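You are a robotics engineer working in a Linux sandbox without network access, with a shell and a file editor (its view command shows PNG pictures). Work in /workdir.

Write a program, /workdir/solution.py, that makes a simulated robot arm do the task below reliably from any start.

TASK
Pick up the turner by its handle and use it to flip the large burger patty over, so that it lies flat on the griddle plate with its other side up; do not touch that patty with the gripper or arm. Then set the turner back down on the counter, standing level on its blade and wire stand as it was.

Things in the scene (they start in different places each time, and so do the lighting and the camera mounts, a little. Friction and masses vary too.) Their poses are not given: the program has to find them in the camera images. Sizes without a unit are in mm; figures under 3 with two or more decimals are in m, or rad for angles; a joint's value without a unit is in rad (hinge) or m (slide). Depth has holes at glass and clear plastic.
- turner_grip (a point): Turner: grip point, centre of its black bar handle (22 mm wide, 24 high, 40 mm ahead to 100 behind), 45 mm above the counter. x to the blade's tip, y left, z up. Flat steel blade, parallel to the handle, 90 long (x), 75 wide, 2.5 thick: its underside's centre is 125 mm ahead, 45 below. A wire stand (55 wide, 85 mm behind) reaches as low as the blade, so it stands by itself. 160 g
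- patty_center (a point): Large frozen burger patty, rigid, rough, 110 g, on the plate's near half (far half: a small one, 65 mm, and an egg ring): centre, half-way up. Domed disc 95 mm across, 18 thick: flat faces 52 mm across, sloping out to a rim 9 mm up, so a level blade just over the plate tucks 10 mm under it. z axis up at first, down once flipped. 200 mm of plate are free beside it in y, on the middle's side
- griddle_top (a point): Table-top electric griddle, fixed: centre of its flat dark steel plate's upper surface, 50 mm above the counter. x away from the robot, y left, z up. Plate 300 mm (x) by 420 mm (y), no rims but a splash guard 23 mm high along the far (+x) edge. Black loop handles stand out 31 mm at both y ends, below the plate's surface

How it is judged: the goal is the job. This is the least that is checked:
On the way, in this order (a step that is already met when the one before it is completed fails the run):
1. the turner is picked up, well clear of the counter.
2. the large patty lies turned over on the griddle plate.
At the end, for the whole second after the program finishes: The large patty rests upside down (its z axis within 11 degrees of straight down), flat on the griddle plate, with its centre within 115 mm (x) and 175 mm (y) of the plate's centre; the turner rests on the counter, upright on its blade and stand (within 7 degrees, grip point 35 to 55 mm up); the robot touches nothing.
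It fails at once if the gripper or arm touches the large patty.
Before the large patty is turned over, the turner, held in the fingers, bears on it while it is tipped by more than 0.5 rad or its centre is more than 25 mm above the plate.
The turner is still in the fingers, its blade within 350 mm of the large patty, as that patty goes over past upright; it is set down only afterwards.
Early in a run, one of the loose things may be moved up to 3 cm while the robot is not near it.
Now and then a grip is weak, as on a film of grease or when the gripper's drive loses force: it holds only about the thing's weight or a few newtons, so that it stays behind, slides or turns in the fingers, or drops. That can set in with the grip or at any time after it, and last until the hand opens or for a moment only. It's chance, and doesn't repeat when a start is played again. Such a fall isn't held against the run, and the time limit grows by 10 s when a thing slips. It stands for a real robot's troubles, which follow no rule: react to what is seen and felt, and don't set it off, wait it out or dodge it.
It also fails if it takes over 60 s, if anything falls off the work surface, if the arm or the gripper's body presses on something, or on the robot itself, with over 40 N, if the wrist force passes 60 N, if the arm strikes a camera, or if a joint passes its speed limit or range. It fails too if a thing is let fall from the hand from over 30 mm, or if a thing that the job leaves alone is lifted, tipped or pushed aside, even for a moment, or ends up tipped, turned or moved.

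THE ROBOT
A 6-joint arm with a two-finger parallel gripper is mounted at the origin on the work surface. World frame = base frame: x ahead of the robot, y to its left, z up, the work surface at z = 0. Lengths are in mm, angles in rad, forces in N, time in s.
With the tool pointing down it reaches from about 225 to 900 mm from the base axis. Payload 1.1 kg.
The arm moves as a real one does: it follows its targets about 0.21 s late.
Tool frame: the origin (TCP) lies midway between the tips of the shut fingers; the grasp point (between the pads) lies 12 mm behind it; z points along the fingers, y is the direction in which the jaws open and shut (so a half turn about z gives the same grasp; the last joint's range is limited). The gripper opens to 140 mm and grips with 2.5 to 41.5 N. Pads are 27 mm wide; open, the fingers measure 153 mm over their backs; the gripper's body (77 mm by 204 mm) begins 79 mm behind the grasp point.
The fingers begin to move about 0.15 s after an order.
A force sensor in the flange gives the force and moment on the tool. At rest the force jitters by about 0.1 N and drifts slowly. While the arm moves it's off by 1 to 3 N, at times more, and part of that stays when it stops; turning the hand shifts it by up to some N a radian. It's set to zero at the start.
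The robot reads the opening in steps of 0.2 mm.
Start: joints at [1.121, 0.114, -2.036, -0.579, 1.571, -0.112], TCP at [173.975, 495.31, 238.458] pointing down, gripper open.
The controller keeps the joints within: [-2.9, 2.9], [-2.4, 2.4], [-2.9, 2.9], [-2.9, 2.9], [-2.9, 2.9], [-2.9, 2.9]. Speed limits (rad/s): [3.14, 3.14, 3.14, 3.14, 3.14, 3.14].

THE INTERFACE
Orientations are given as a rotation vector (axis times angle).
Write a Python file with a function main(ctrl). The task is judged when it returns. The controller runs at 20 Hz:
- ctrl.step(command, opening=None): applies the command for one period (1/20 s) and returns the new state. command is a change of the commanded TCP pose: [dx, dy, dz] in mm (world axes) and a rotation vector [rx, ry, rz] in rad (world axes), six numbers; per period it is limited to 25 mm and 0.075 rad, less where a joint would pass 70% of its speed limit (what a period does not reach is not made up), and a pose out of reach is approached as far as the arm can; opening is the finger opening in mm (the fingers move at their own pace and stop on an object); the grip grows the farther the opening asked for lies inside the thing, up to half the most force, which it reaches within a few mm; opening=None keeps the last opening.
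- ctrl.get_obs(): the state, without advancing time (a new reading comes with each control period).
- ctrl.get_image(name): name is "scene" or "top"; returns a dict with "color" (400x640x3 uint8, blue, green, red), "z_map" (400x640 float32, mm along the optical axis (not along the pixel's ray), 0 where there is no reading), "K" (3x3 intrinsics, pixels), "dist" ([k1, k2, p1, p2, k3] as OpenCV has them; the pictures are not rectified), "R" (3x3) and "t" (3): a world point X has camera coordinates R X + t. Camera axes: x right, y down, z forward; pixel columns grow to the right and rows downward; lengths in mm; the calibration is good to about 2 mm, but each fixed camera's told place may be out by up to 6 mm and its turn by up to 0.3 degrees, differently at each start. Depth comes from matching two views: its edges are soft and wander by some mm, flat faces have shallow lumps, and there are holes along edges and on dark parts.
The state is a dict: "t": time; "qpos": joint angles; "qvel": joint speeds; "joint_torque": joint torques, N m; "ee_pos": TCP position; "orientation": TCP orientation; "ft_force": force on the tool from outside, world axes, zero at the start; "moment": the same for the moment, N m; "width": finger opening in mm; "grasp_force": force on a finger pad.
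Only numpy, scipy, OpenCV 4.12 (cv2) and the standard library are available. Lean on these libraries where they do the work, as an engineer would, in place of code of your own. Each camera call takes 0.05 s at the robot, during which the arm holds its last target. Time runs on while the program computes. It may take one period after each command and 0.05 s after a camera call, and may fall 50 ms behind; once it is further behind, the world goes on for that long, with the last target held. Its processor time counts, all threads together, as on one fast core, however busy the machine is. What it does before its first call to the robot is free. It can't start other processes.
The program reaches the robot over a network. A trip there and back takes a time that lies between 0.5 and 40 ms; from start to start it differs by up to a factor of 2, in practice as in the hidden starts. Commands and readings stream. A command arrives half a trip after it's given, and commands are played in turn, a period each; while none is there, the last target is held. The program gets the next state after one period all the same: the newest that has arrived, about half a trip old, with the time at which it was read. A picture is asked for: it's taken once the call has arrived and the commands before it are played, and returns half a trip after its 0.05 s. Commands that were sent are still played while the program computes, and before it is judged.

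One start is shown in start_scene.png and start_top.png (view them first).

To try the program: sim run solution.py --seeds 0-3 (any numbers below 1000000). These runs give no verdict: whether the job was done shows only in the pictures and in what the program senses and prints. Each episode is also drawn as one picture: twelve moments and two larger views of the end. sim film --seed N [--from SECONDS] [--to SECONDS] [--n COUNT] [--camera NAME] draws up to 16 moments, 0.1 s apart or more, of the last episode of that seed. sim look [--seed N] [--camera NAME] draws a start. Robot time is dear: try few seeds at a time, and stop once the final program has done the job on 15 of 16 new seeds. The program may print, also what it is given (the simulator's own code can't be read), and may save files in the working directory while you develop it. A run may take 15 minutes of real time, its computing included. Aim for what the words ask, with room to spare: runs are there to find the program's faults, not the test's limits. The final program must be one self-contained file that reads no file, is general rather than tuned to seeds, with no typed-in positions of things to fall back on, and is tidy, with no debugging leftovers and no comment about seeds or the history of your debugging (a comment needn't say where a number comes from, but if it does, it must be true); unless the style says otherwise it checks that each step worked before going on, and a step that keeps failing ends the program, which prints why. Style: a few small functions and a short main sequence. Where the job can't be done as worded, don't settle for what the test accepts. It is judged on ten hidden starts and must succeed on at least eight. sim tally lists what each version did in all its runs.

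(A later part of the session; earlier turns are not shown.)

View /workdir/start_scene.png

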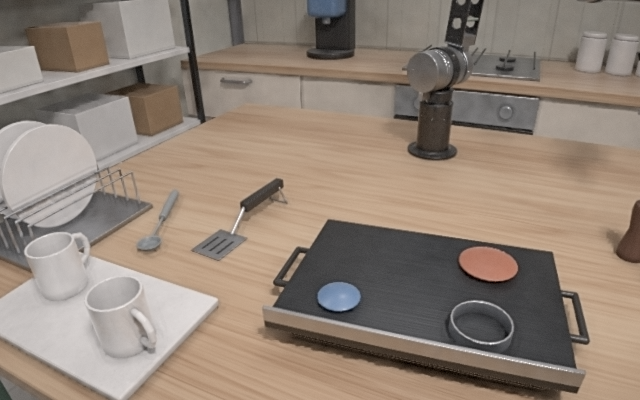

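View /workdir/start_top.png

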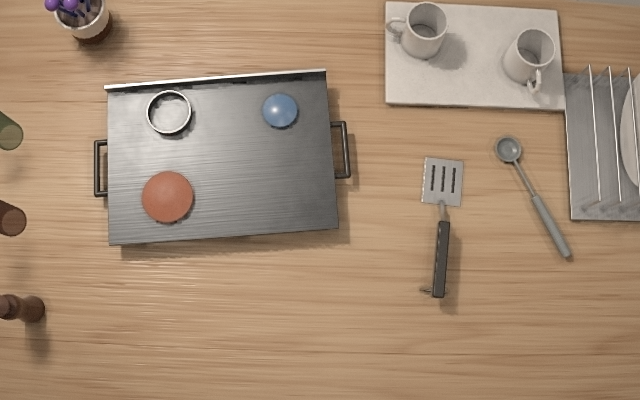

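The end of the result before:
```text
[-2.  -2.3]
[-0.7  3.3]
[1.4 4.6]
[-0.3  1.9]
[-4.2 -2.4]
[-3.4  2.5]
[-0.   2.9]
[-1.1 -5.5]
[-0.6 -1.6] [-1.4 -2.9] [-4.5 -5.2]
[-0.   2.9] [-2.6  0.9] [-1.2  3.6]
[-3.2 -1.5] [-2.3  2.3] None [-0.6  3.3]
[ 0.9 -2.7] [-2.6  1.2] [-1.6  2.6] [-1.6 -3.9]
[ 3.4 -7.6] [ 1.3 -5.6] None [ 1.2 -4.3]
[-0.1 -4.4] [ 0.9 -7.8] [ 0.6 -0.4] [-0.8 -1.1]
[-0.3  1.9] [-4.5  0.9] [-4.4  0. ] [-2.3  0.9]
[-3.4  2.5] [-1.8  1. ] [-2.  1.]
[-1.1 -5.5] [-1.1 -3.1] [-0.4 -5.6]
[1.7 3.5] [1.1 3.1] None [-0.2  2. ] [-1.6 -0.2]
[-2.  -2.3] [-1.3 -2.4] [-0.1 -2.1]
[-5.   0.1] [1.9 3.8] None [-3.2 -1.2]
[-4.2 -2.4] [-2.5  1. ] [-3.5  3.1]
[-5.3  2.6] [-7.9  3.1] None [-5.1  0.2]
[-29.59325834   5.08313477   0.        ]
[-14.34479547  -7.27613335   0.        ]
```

```bash
cd /workdir; sed -n 195,500p solution.py; awk 'length>110' solution.py; sim run solution.py --seeds 200-205 | grep -v drawn
```

```text

def find_blade(view, hand):
    """Centre of the held blade's top in the hand's frame; None if it is not near its place."""
    points = local(hand, view.points)
    near = (abs(points - BLADE_TOP) < [85, 60, 11]).all(axis=2) & view.valid
    for blob in blobs(near & (view.redness < 30), 9, 900):
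        points = points[blob & view.valid]
        return at_height(points.mean(axis=0), np.median(points[:, 2]))
    return None


# ---------------------------------------------------------------- moving

class Arm:
    """Moves the grasp point. The hand's frame is that of a well-held turner: x ahead, z up."""

    def __init__(self, ctrl):
        self.ctrl = ctrl
        self.obs = ctrl.get_obs()
        self.target = self.hand
        self.holding = False
        self.rays = None

    @property
    def hand(self):
        rot = Rotation.from_rotvec(self.obs["orientation"]) * POINT_DOWN
        return Pose(self.obs["ee_pos"] + TCP_AHEAD * rot.apply(UP), rot)

    @property
    def lift_force(self):
        return self.obs["ft_force"][2]

    def look(self):
        image = self.ctrl.get_image("top")
        self.obs = self.ctrl.get_obs()
        if self.rays is None:
            self.rays = pixel_rays(image)
        return View(image, self.rays)

    def step(self, pos, rot=None, opening=None):
        old = self.target
        rot = old.rot if rot is None else rot
        shift = pos - old.pos - TCP_AHEAD * (rot.apply(UP) - old.rot.apply(UP))
        self.obs = self.ctrl.step(np.r_[shift, (rot * old.rot.inv()).as_rotvec()], opening)
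        self.target = Pose(pos, rot)
        if self.holding and self.obs["width"] < 16:
            self.holding = False
            raise Setback("the turner slipped out of the fingers")

    def wait(self, seconds, opening=None):
        for _ in range(round(seconds * RATE)):
            self.step(self.target.pos, opening=opening)

    def move(self, pos, rot=None, speed=350.0, opening=None):
        """Straight move that eases in and out; speed is its peak, in mm/s."""
        start = self.target
        turn = np.zeros(3) if rot is None else (rot * start.rot.inv()).as_rotvec()
        seconds = np.pi / 2 * max(np.linalg.norm(pos - start.pos) / speed, np.linalg.norm(turn))
        count = int(np.ceil(RATE * max(seconds, 0.06 * np.sqrt(np.linalg.norm(pos - start.pos)))))
        for share in 0.5 - 0.5 * np.cos(np.linspace(0, np.pi, count + 1)[1:]):
            self.step(start.pos + share * (pos - start.pos),
                      Rotation.from_rotvec(share * turn) * start.rot, opening)

    def rise_to(self, z):
        self.move(at_height(self.target.pos, max(z, self.target.pos[2])), speed=200)

    def lower_to(self, z, speed, force):
        """Lower steadily to z. Stops early, returning True, if pushed back with the force."""
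        self.wait(0.35)
        readings = []
        for _ in range(4):
            self.wait(1 / RATE)
            readings.append(self.lift_force)
        free = np.mean(readings)
        for _ in range(int(RATE * ((self.target.pos[2] - z) / speed + 0.35))):
            self.step(at_height(self.target.pos, max(z, self.target.pos[2] - speed / RATE)))
            readings.append(self.lift_force)
            if np.mean(readings[-2:]) > free + force:
                self.step(at_height(self.target.pos, self.hand.pos[2]))
                return True
        return False

    def release(self):
        self.holding = False
        self.wait(0.5, NARROW)


# ---------------------------------------------------------------- the job

@contextmanager
def noting_setbacks(arm):
    try:
        yield
    except Setback as why:
        print(f"{arm.obs['t']:.1f} s: {why}")


def first_look(arm):
    for _ in range(LOOKS):
        with noting_setbacks(arm):
            view = arm.look()
            griddle = find_griddle(view)
            patty = find_patty(view, griddle)
            return Scene(griddle, find_clutter(view), patty.redness), find_turner(view, griddle), patty
    raise Failure("the things for the job cannot be found")


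def survey(arm, y, scene, patty):
    """Draw the empty hand back toward the base, level with y, and find turner and patty.
    A patty hidden by a fallen turner is taken to be as it was last seen."""
    arm.rise_to(FREE_Z)
    arm.move(np.array([LOOKOUT_X, y, FREE_Z]), heading(0.0), speed=430)
    arm.wait(0.3)
    for _ in range(LOOKS):
        view = arm.look()
        with noting_setbacks(arm):
            patty = find_patty(view, scene.griddle)
        with noting_setbacks(arm):
            return find_turner(view, scene.griddle), patty
    raise Failure("the turner cannot be found, or lies so that it cannot be picked up")


def check_hold(arm, view):
    """Where the blade is in the hand, provided that the turner is still held well."""
    blade = find_blade(view, arm.hand)
    if blade is None or abs(blade[0] - BLADE_TOP[0]) > 28:
        raise Setback("the turner does not sit right in the fingers")
    if arm.obs["grasp_force"] < 10:
        raise Setback("the grip is weak")
    return blade


def draw_out(arm, turner, patty):
    """A fallen turner may lie under the patty: tilt the blade toward it and draw it away."""
    gap = (local(turner, patty.pos) - BLADE_TOP)[:2]
    if np.linalg.norm(gap) > 90:
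        return
    side = np.copysign(1.0, gap[1])
    edge = np.array([0.0, side * BLADE_HALF[1], -GRIP_Z])
    tilted = turner.rot * Rotation.from_euler("x", -side * 0.7)
    arm.rise_to(turner.pos[2] + 5)
    arm.move(arm.target.pos + turner.rot.apply(edge) - tilted.apply(edge), tilted)
    arm.move(arm.target.pos + turner.rot.apply([0, gap[1] - side * 100, 0]), speed=150)


def pick_up(arm, turner, patty, opening):
    arm.move(at_height(turner.pos, FREE_Z), turner.rot, opening=opening)
    arm.move(turner.pos + 45 * UP, speed=250)
    arm.wait(0.15)
    turner = refind_turner(arm.look(), turner)
    arm.move(turner.pos + 30 * UP, speed=150)
    if arm.lower_to(turner.pos[2], speed=45, force=10):
        raise Setback("the fingers met something on the way to the handle")
    arm.wait(0.4 + opening / 400, SHUT)
    if not 18 < arm.obs["width"] < 28:
        raise Setback("the fingers did not close on the handle")
    arm.holding = True
    if arm.obs["grasp_force"] < 10:
        raise Setback("the grip is weak")
    draw_out(arm, turner, patty)
    arm.rise_to(CARRY_Z)
    arm.move(arm.target.pos, heading(yaw_of(turner)))
    arm.wait(0.35)
    check_hold(arm, arm.look())


def plan_flip(patty, scene):
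    """The turner's heading and the direction of the flip: toward the plate's middle, skewed
    if need be to stay on its near half and to keep the hand and the handle off the clutter."""
    griddle, clutter = scene.griddle, scene.clutter
    x, y, _ = local(griddle, patty.pos)
    side = -1.0 if y > 0 else 1.0
    edge_to_axis = EDGE_START - BLADE_HALF[1]
    # stand, gripper body and blade tip, on the side away from the patty
    outline = np.array([[dx - BLADE_TOP[0], side * (edge_to_axis - dy), 0]
                        for dx, dy in ((-100, 12), (-85, 28), (-38, 102), (0, 102), (38, 102), (170, 38))])

    def cost(skew):
        drift = -side * np.sin(skew)
        landing = x + PATTY_TRAVEL * drift
        tip = x + (edge_to_axis - BLADE_HALF[1]) * drift + BLADE_HALF[0]
        room = clutter.query((patty.pos + (griddle.rot * heading(skew)).apply(outline))[:, :2])[0].min()
        excess = [landing + PATTY_RADIUS, tip, -80 - landing, 2 * (35 - room)]
        return np.maximum(excess, 0).sum() + 20 * abs(skew)

    rot = griddle.rot * heading(min(np.linspace(-0.3, 0.3, 13), key=cost))
    return rot, rot.apply([0, side, 0])


def lever_path(count):
    """(forward, up) offsets of the blade's edge as the patty rolls over its cone and then its
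    rim, to well past upright. The edge creeps inward on the way so that it cannot slip off."""
    # points of the patty's section are complex numbers: forward + i * up
    cone = complex(PATTY_RADIUS - PATTY_FLAT_RADIUS, PATTY_RIM_Z)
    tilt = np.linspace(0, 1.95, count)
    radius = 34 - 9 * tilt
    contact = -radius - 1j * np.minimum(PATTY_RIM_Z, (PATTY_RADIUS - radius) * cone.imag / cone.real)
    on_flat_edge = (contact - PATTY_RADIUS + cone) * np.exp(-1j * tilt)
    on_rim = (contact - PATTY_RADIUS) * np.exp(-1j * tilt) + abs(cone)
    path = np.where(tilt < np.angle(cone), on_flat_edge, on_rim)
    return np.c_[path.real, path.imag] - [path[0].real, path[0].imag]


def lever_over(arm, direction):
    """Tuck the blade under the patty and tip it over. If the hold gives way, back out."""
    start = arm.target.pos
    arm.move(start + (EDGE_TUCKED - EDGE_START) * direction, speed=60)
    arm.wait(0.2)
    path = arm.target.pos + lever_path(50) @ [direction, UP]
    for i, pos in enumerate(path):
        arm.step(pos)
        if i in (15, 26):                       # the blade is clear of the plate by then
            try:
                check_hold(arm, arm.look())
            except Setback:
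                for back in path[i::-1]:
                    arm.step(back)
                arm.move(start, speed=100)
                raise
    arm.wait(0.6)


def flip(arm, patty, scene):
    """One try at turning the patty over, with the held turner."""
    def beside(blade):
        rot, direction = plan_flip(patty, scene)
        pos = patty.pos + (EDGE_START - BLADE_HALF[1]) * direction - rot.apply(blade)
        arm.move(at_height(pos, CARRY_Z), rot)
        return direction

    beside(BLADE_TOP)
    arm.wait(0.35)
    view = arm.look()       # blade and patty from one picture: the camera's own error cancels
    blade, patty = check_hold(arm, view), find_patty(view, scene.griddle)
    if is_turned(patty, scene):
        return
    direction = beside(blade)
    level = PLATE_Z + GRIP_Z + BLADE_TOP[2] - blade[2]
    arm.move(at_height(arm.target.pos, level + 5), speed=120)
    if not arm.lower_to(level - 7, speed=7, force=1.6):
        raise Setback("the blade was not felt to touch the plate")
    lever_over(arm, direction)


def carry_home(arm, home):
    arm.rise_to(CARRY_Z)
    arm.move(at_height(home.pos, arm.target.pos[2]), home.rot)
    arm.wait(0.3)


def turn_patty(arm, patty, scene, home):
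    for _ in range(2):
        flip(arm, patty, scene)
        carry_home(arm, home)
        view = arm.look()
        patty = find_patty(view, scene.griddle)
        if is_turned(patty, scene):
            return
        print("the patty did not go over")
        check_hold(arm, view)
    raise Setback("the patty does not go over with this grip")


def put_down(arm, home):
    """Lower the turner to the counter, which also levels it if it has turned in the fingers."""
    margin = 25.0
    if np.linalg.norm((arm.target.pos - home.pos)[:2]) > 1:
        carry_home(arm, home)
    if arm.target.pos[2] > CARRY_Z - 1:
        blade = find_blade(arm.look(), arm.hand)
        if blade is not None:
            margin = 5 + abs(blade[2] - BLADE_TOP[2])
        arm.move(home.pos + margin * UP, speed=180)
    arm.lower_to(home.pos[2], speed=15, force=10)


def do_job(arm):
    """Each round starts from what is seen and ends with the hand open."""
    scene, turner, patty = first_look(arm)
    turner, patty = survey(arm, turner.pos[1], scene, patty)
    home, opening = turner, WIDE                # room for a turner moved at the last moment
    for _ in range(ROUNDS):
        with noting_setbacks(arm):
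            pick_up(arm, turner, patty, opening)
            if not is_turned(patty, scene):
                turn_patty(arm, patty, scene, home)
        with noting_setbacks(arm):
            if arm.holding:
                put_down(arm, home)
        arm.release()
        turner, patty = survey(arm, arm.target.pos[1], scene, patty)
        if is_turned(patty, scene) and stands_near(turner, home):
            return patty, local(scene.griddle, patty.pos)[:2]
        opening = NARROW
    raise Failure(f"not done after {ROUNDS} rounds")


def main(ctrl):
    try:
        patty, place = do_job(Arm(ctrl))
        if not patty.flat or (abs(place) > PATTY_GOAL_HALF).any():
            raise Failure(f"the patty is turned, but does not lie well on the plate, at {place.round()}")
        print(f"done: the patty lies turned over at {place.round()} on the plate, the turner stands")
    except Failure as why:
        print(f"stopped: {why}")
seed 200: ran (27.72 s, 0.15 s of it while the program computed)
  peaks (forces smoothed over 0.04 s; joint_speed as a share of its limit): {'wrist_N': 3.72, 'joint_speed': 0.54}
  printed:
    done: the patty lies turned over at [ -71. -106.] on the plate, the turner stands
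seed 201: ran (27.67 s, 0.09 s of it while the program computed)
  peaks (forces smoothed over 0.04 s; joint_speed as a share of its limit): {'wrist_N': 3.26, 'joint_speed': 0.53}
  printed:
    done: the patty lies turned over at [ -61. -116.] on the plate, the turner stands
seed 202: ran (26.39 s, 0.09 s of it while the program computed)
  peaks (forces smoothed over 0.04 s; joint_speed as a share of its limit): {'wrist_N': 3.27, 'joint_speed': 0.53}
  printed:
    done: the patty lies turned over at [-71. 110.] on the plate, the turner stands
seed 203: ran (28.73 s, 0.09 s of it while the program computed)
  peaks (forces smoothed over 0.04 s; joint_speed as a share of its limit): {'wrist_N': 3.63, 'joint_speed': 0.53}
  printed:
    done: the patty lies turned over at [-66. -38.] on the plate, the turner stands
seed 204: ran (26.96 s, 0.07 s of it while the program computed)
  peaks (forces smoothed over 0.04 s; joint_speed as a share of its limit): {'wrist_N': 24.04, 'joint_speed': 0.53}
  printed:
    done: the patty lies turned over at [-78.  54.] on the plate, the turner stands
seed 205: ran (26.53 s, 0.07 s of it while the program computed)
  peaks (forces smoothed over 0.04 s; joint_speed as a share of its limit): {'wrist_N': 3.43, 'joint_speed': 0.53}
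  printed:
    done: the patty lies turned over at [-70.  50.] on the plate, the turner stands
6 run
```

```bash
cd /workdir; sim film --seed 204 --from 20.2 --to 23.4 --n 16; sim tally | tail -4
```

```bash
cd /workdir; sleep 20; ls -t pics | head -3
```

```text
picture: /workdir/pics/part_4_204.png
version 12, solution.py: 11 runs, on seeds 100-110; peak wrist force 28 N, highest fall 12 mm, largest shift of a thing to be left alone 0 mm
version 13, dev.py: 1 runs, on seeds 109; peak wrist force 5 N, highest fall 12 mm, largest shift of a thing to be left alone 0 mm
version 14, dev.py: 2 runs, on seeds 5,109; peak wrist force 6 N, highest fall 12 mm, largest shift of a thing to be left alone 0 mm
version 15, solution.py as it stands: 6 runs, on seeds 200-205; peak wrist force 24 N, highest fall 12 mm, largest shift of a thing to be left alone 0 mm
```

```text
part_4_204.png
film_44_205.png
film_44_204.png
```

View /workdir/pics/part_4_204.png

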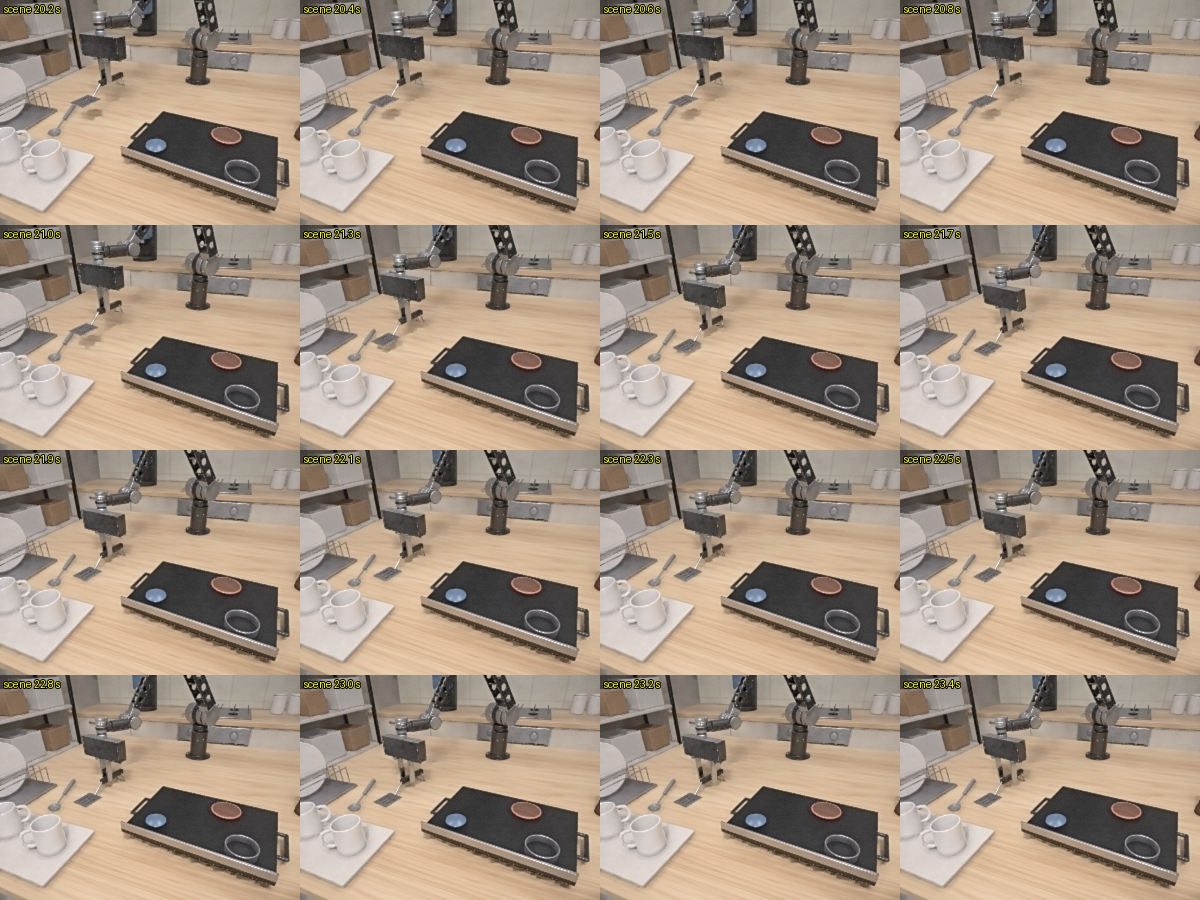

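```bash
cd /workdir; sim film --seed 204 --from 6.6 --to 10.2 --n 16; python3 - <<'E'
import cv2,glob,os,numpy as np
fs=sorted(glob.glob('pics/part_*_204.png'));print(fs)
R=[]
for f in fs[::-1]:
    a=cv2.imread(f);T=[a[r*225+25:r*225+140,c*300+65:c*300+150] for r in range(4) for c in range(4)]
    T=[cv2.resize(t,None,fx=2.9,fy=2.9,interpolation=cv2.INTER_CUBIC) for t in T];R+=[np.hstack(T[:8]),np.hstack(T[8:])]
cv2.imwrite('c.png',np.vstack(R))
E
```

View /workdir/c.png

```text
picture: /workdir/pics/part_5_204.png
['pics/part_4_204.png', 'pics/part_5_204.png']
```

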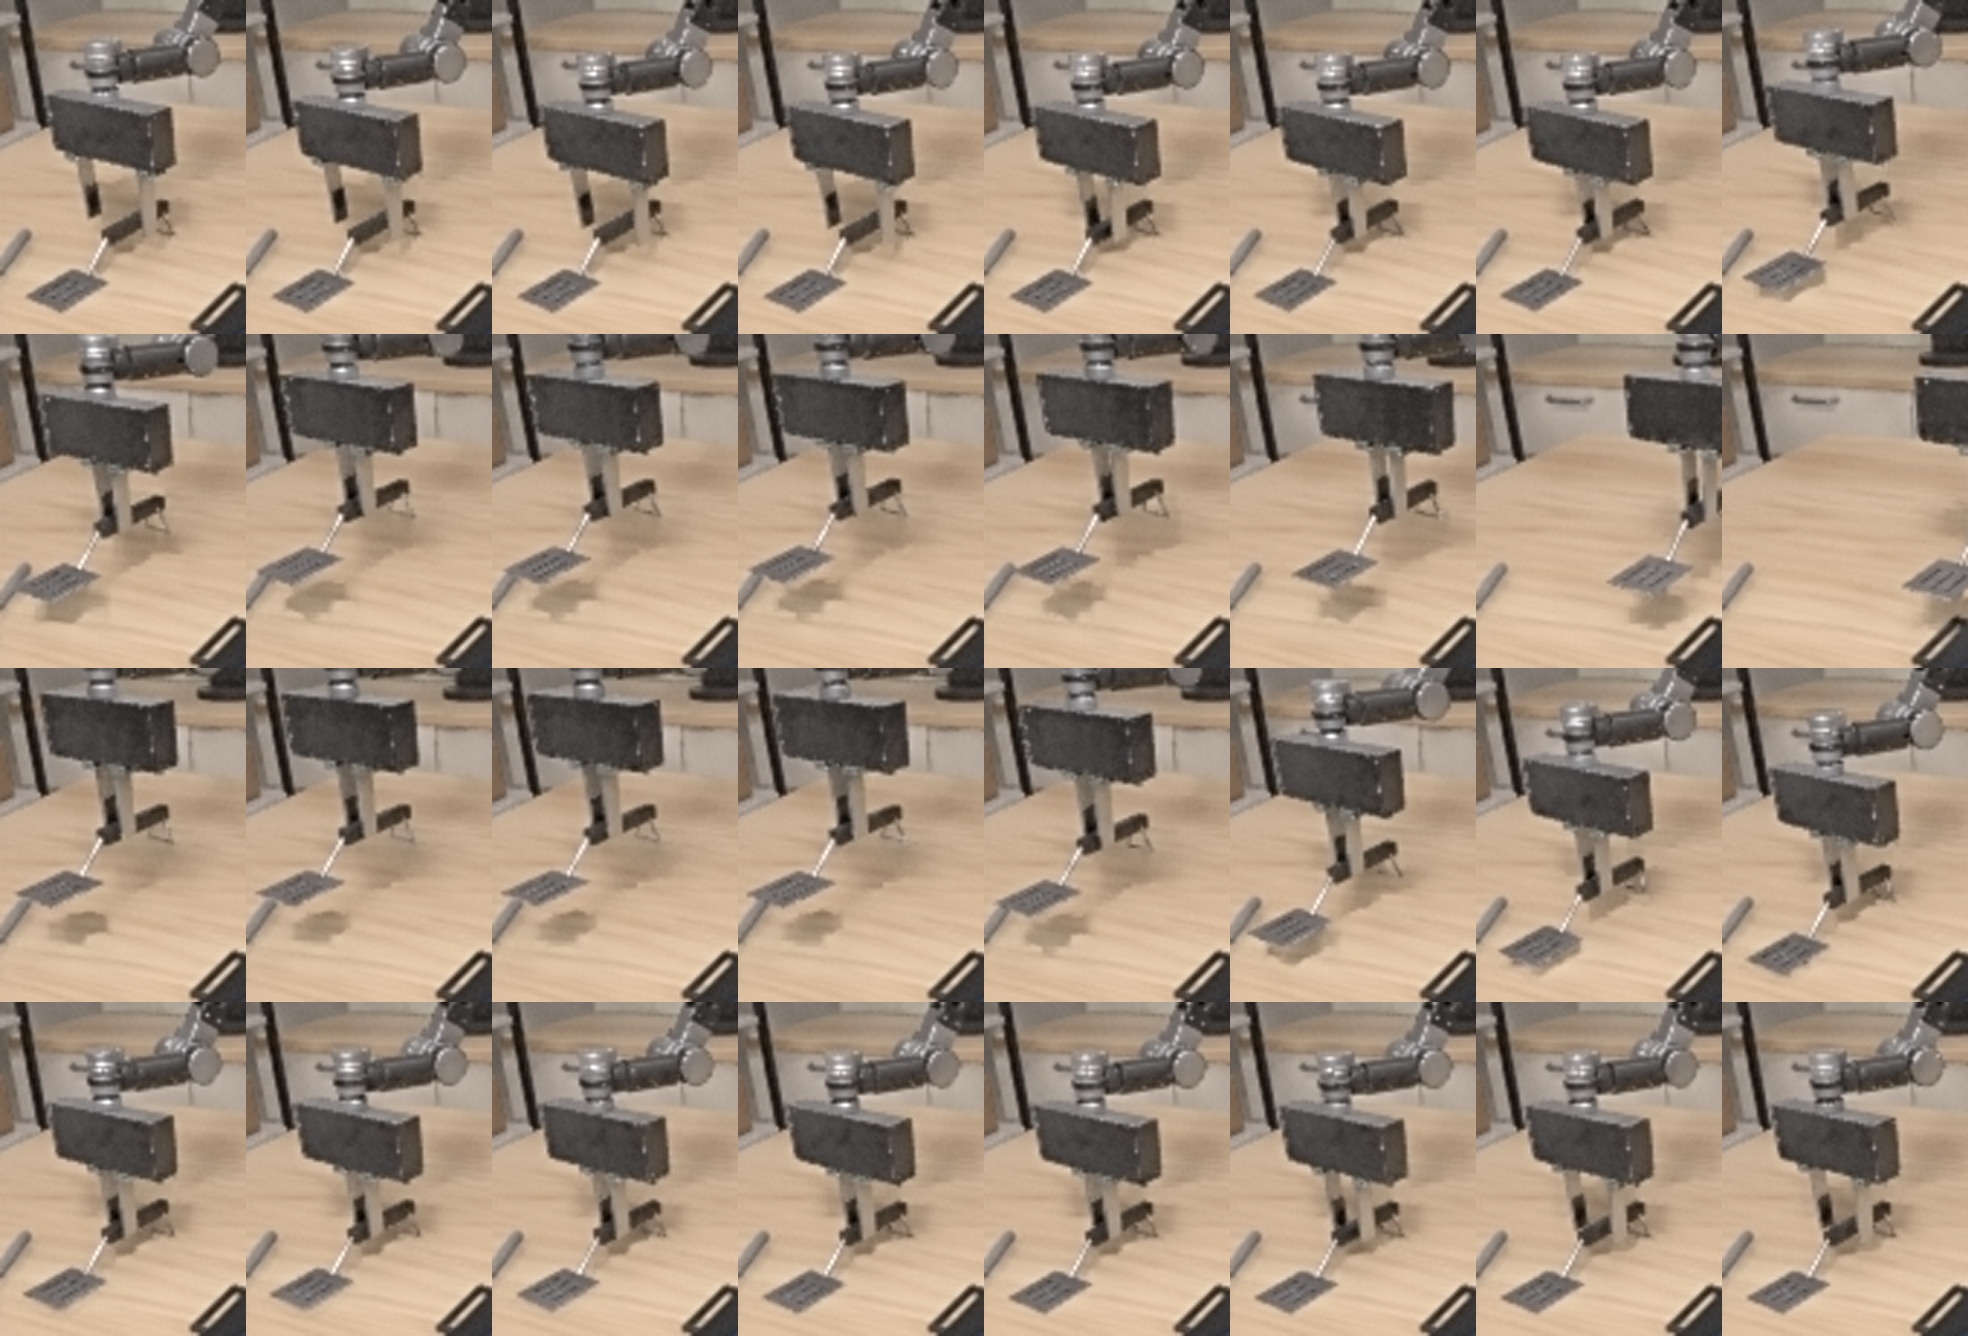

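```bash
cd /workdir; python3 - <<'E'
s=open('solution.py').read()
i=s.index('def put_down');j=s.index('def do_job')
s=s[:i]+'''def put_down(arm, home):
    """Lower the turner to the counter, which also levels it if it has turned in the fingers.
    The last part is done by feel, since it may have slid down in them."""
    if np.linalg.norm((arm.target.pos - home.pos)[:2]) > 1:
        carry_home(arm, home)
    if arm.target.pos[2] > home.pos[2] + 25:
        arm.move(home.pos + 25 * UP, speed=180)
    arm.lower_to(home.pos[2], speed=15, force=10)


'''+s[j:]
s=s.replace('''    if arm.obs["grasp_force"] < 10:
        raise Setback("the grip is weak")
    draw_out''','''    if arm.obs["grasp_force"] < 10:
        arm.holding = False
        raise Setback("the grip is weak")
    draw_out''').replace('''    arm.holding = True
    if arm.obs["grasp_force"] < 10:
        arm.holding = False
        raise Setback("the grip is weak")
''','''    if arm.obs["grasp_force"] < 10:
        raise Setback("the grip is weak")
    arm.holding = True
''')
s=s.replace('''            pick_up(arm, turner, patty, opening)
''','''            pick_up(arm, turner, patty, opening)
''')
open('solution.py','w').write(s)
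E
sim run solution.py --seeds 300-305 | grep -v drawn
```

```text
seed 300: ran (29.44 s, 0.1 s of it while the program computed)
  peaks (forces smoothed over 0.04 s; joint_speed as a share of its limit): {'wrist_N': 15.44, 'joint_speed': 0.53}
  printed:
    done: the patty lies turned over at [-72. -57.] on the plate, the turner stands
seed 301: ran (28.44 s, 0.11 s of it while the program computed)
  peaks (forces smoothed over 0.04 s; joint_speed as a share of its limit): {'wrist_N': 3.02, 'joint_speed': 0.52}
  printed:
    done: the patty lies turned over at [-53. -72.] on the plate, the turner stands
seed 302: ran (27.55 s, 0.1 s of it while the program computed)
  peaks (forces smoothed over 0.04 s; joint_speed as a share of its limit): {'wrist_N': 4.94, 'joint_speed': 0.52}
  printed:
    done: the patty lies turned over at [-70.  59.] on the plate, the turner stands
seed 303: ran (27.33 s, 0.14 s of it while the program computed)
  peaks (forces smoothed over 0.04 s; joint_speed as a share of its limit): {'wrist_N': 4.34, 'joint_speed': 0.52}
  printed:
    done: the patty lies turned over at [-55.  42.] on the plate, the turner stands
seed 304: ran (29.27 s, 0.13 s of it while the program computed)
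  peaks (forces smoothed over 0.04 s; joint_speed as a share of its limit): {'wrist_N': 3.67, 'joint_speed': 0.52}
  printed:
    done: the patty lies turned over at [-84. -54.] on the plate, the turner stands
seed 305: ran (50.4 s, 0.07 s of it while the program computed)
  peaks (forces smoothed over 0.04 s; joint_speed as a share of its limit): {'wrist_N': 3.55, 'joint_speed': 0.52}
  printed:
    15.3 s: the blade was not felt to touch the plate
    done: the patty lies turned over at [-85. -96.] on the plate, the turner stands
6 run
```

```bash
cd /workdir; sim film --seed 305 --from 11.5 --to 17.5 --n 12; cp pics/film_*_305.png /tmp/f305.png; sed -i 's/_L\[-8:\]/_L[n:]/' hook.py; cat solution.py hook.py > dev.py; sim run dev.py --seeds 305; cp $(ls -t pics/part_*305.png | head -1) c.png
```

View /workdir/c.png

```text
picture: /workdir/pics/part_6_305.png
seed 305: ran (29.23 s, 0.13 s of it while the program computed)
  peaks (forces smoothed over 0.04 s; joint_speed as a share of its limit): {'wrist_N': 3.64, 'joint_speed': 0.52}
  printed:
      0.0 find_patty (array([-77. ,  21.1]), 70, True)
      0.0 find_turner (array([ 500.6, -279.2,   45. ]), [0.08, 0.0, 0.0])
      3.3 find_patty (array([-77. ,  21.1]), 70, True)
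      3.3 find_turner (array([ 519.8, -296.2,   45. ]), [0.13, 0.0, 0.0])
      5.2 refind_turner [ 2.4 -7.7  0. ]
      8.9 find_blade [126.1   4.7 -44.5]
      11.9 find_blade [129.7   4.4 -45.5]
      11.9 find_patty (array([-76.7,  21. ]), 68, True)
      14.8 lower True z 95.5 [-1.3 -1.2 -1.6 -0.3 -0.8 -0.4 -1.1 -0.9 -0.9 -1.  -1.1 -1.4 -1.3 -1.5 -1.3 -1.  -0.7 -1.1 -1.  -1.5 -1.4 -1.5 -1.3 -1.3 -1.1 -1.4 -1.  -1.5 -1.4 -1.7 -1.4 -1.5 -1.3 -1.2 -1.1 -0.8 -0.6 -1.   1.3
      2.2  3. ]
      16.9 find_blade [126.2   6.3 -46.7]
      17.5 find_blade [126.2   6.4 -45.3]
      21.5 find_patty (array([-84.8, -96.7]), 32, True)
      27.8 find_patty (array([-85. , -96.9]), 31, True)
      27.8 find_turner (array([ 512.9, -286.2,   45. ]), [0.13, 0.0, 0.0])
    done: the patty lies turned over at [-85. -97.] on the plate, the turner stands
      low grip at []
       data/r84494.pkl
seed 305 drawn, picture: /workdir/pics/film_51_305.png
1 run
```

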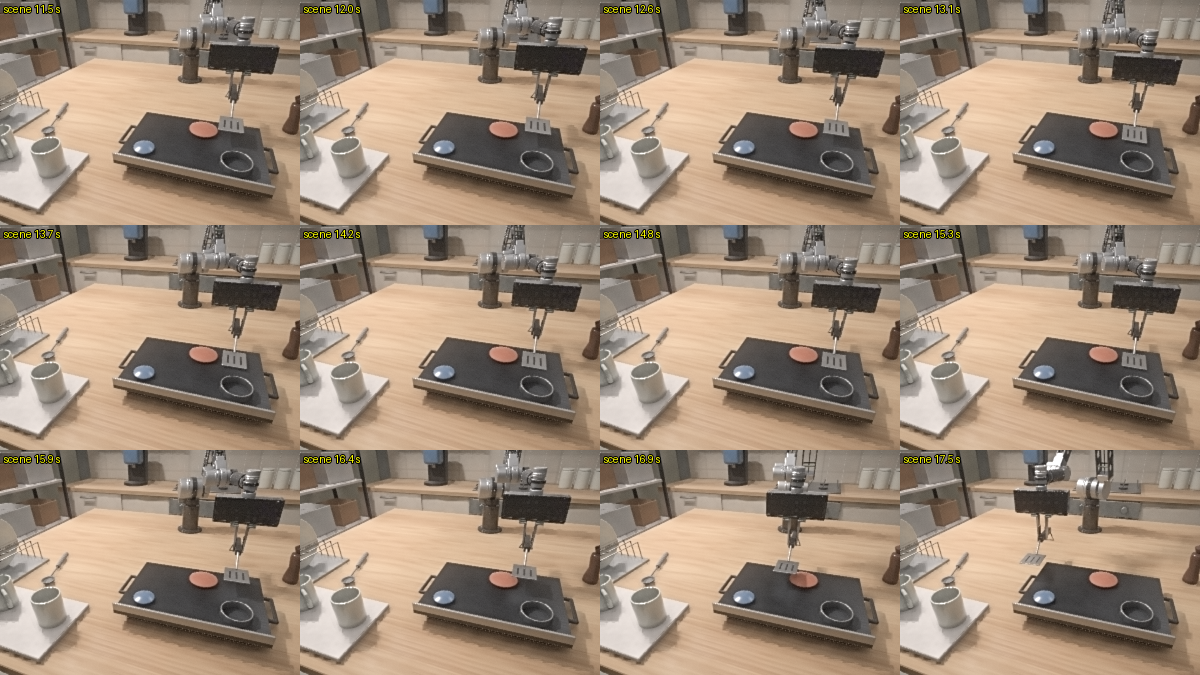

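```bash
cd /workdir; sim run solution.py --seeds 306-310 | grep -v drawn; sim run solution.py --seeds 311-315 | grep -v drawn; sim tally | tail -3; cp /tmp/f305.png /tmp/keep305.png; python3 - <<'E'
import cv2,glob,numpy as np
T=[]
for s in range(300,316):
    f='/tmp/f305.png' if s==305 else sorted(glob.glob('pics/film_*_%d.png'%s))[0]
    a=cv2.imread(f)[675:,600:];a=cv2.resize(a[100:],None,fx=.8,fy=.8,interpolation=cv2.INTER_AREA);cv2.putText(a,str(s),(5,25),0,.8,(0,0,255),2);T.append(a)
cv2.imwrite('c.png',np.vstack([np.hstack(T[i:i+4]) for i in range(0,16,4)]))
E
```

View /workdir/c.png

```text
seed 306: ran (28.72 s, 0.09 s of it while the program computed)
  peaks (forces smoothed over 0.04 s; joint_speed as a share of its limit): {'wrist_N': 2.86, 'joint_speed': 0.52}
  printed:
    done: the patty lies turned over at [-57. -47.] on the plate, the turner stands
seed 307: ran (26.91 s, 0.1 s of it while the program computed)
  peaks (forces smoothed over 0.04 s; joint_speed as a share of its limit): {'wrist_N': 3.66, 'joint_speed': 0.51}
  printed:
    done: the patty lies turned over at [-70.  37.] on the plate, the turner stands
seed 308: ran (27.02 s, 0.15 s of it while the program computed)
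  peaks (forces smoothed over 0.04 s; joint_speed as a share of its limit): {'wrist_N': 5.38, 'joint_speed': 0.52}
  printed:
    done: the patty lies turned over at [-69.  28.] on the plate, the turner stands
seed 309: ran (29.34 s, 0.09 s of it while the program computed)
  peaks (forces smoothed over 0.04 s; joint_speed as a share of its limit): {'wrist_N': 5.11, 'joint_speed': 0.53}
  printed:
    done: the patty lies turned over at [-66. -94.] on the plate, the turner stands
seed 310: ran (27.58 s, 0.07 s of it while the program computed)
  peaks (forces smoothed over 0.04 s; joint_speed as a share of its limit): {'wrist_N': 3.98, 'joint_speed': 0.52}
  printed:
    done: the patty lies turned over at [-82.  72.] on the plate, the turner stands
5 run
seed 311: ran (28.03 s, 0.1 s of it while the program computed)
  peaks (forces smoothed over 0.04 s; joint_speed as a share of its limit): {'wrist_N': 3.73, 'joint_speed': 0.51}
  printed:
    done: the patty lies turned over at [-79. -56.] on the plate, the turner stands
seed 312: ran (27.61 s, 0.1 s of it while the program computed)
  peaks (forces smoothed over 0.04 s; joint_speed as a share of its limit): {'wrist_N': 3.95, 'joint_speed': 0.52}
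  printed:
    done: the patty lies turned over at [-73.  63.] on the plate, the turner stands
seed 313: ran (29.33 s, 0.11 s of it while the program computed)
  peaks (forces smoothed over 0.04 s; joint_speed as a share of its limit): {'wrist_N': 5.03, 'joint_speed': 0.53}
  printed:
    done: the patty lies turned over at [ -79. -110.] on the plate, the turner stands
seed 314: ran (26.99 s, 0.1 s of it while the program computed)
  peaks (forces smoothed over 0.04 s; joint_speed as a share of its limit): {'wrist_N': 3.03, 'joint_speed': 0.52}
  printed:
    done: the patty lies turned over at [-80.  67.] on the plate, the turner stands
seed 315: ran (27.82 s, 0.07 s of it while the program computed)
  peaks (forces smoothed over 0.04 s; joint_speed as a share of its limit): {'wrist_N': 3.32, 'joint_speed': 0.51}
  printed:
    done: the patty lies turned over at [-66. -89.] on the plate, the turner stands
5 run
version 15, solution.py: 6 runs, on seeds 200-205; peak wrist force 24 N, highest fall 12 mm, largest shift of a thing to be left alone 0 mm
version 16, solution.py as it stands: 16 runs, on seeds 300-315; peak wrist force 15 N, highest fall 12 mm, largest shift of a thing to be left alone 0 mm
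version 17, dev.py: 1 runs, on seeds 305; peak wrist force 4 N, highest fall 11 mm, largest shift of a thing to be left alone 0 mm
```

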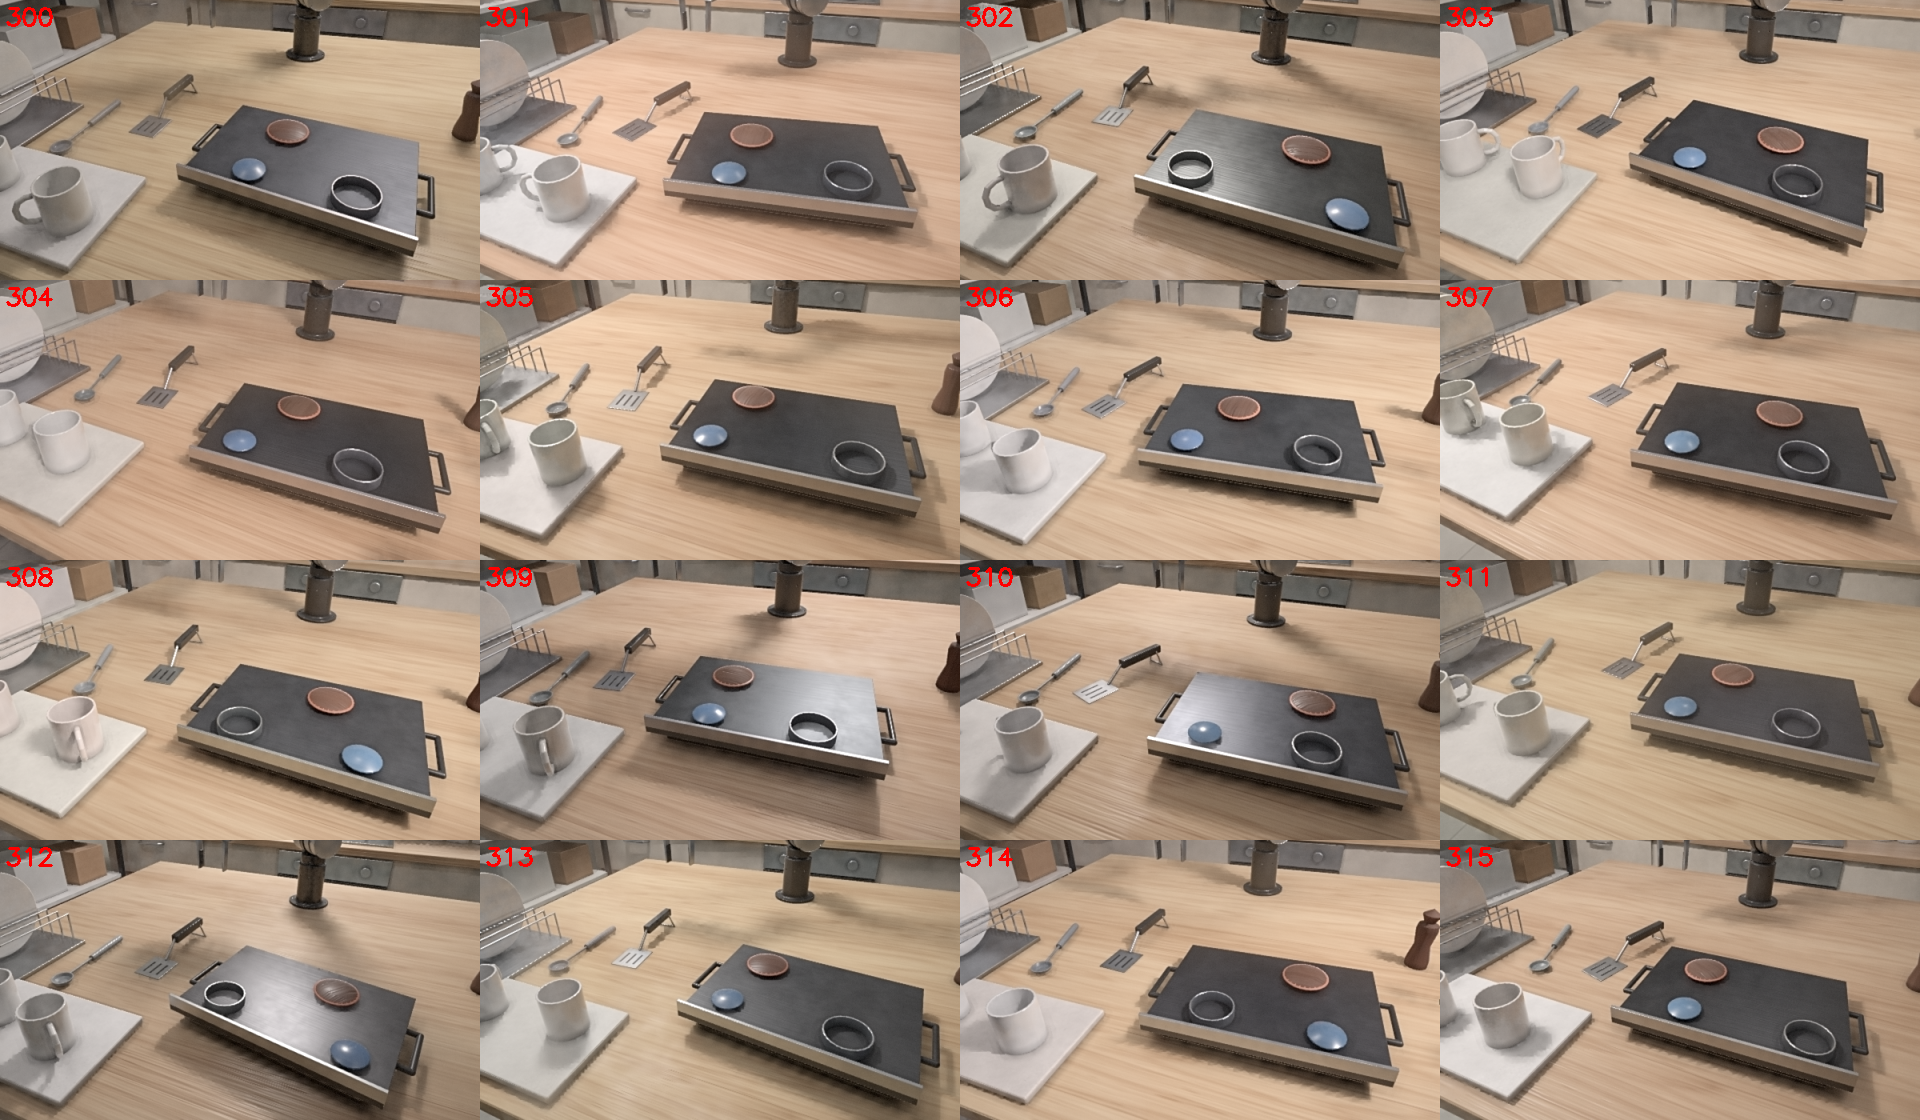

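```bash
cd /workdir; rm -rf data __pycache__ a.py t*.py v*.py per.py e1.py grab.py hook.py dev.py inj* c.png m_*.png; ls; sim tally | grep "as it stands"
```

```text
pics
solution.py
start_scene.png
start_top.png
version 16, solution.py as it stands: 16 runs, on seeds 300-315; peak wrist force 15 N, highest fall 12 mm, largest shift of a thing to be left alone 0 mm
```

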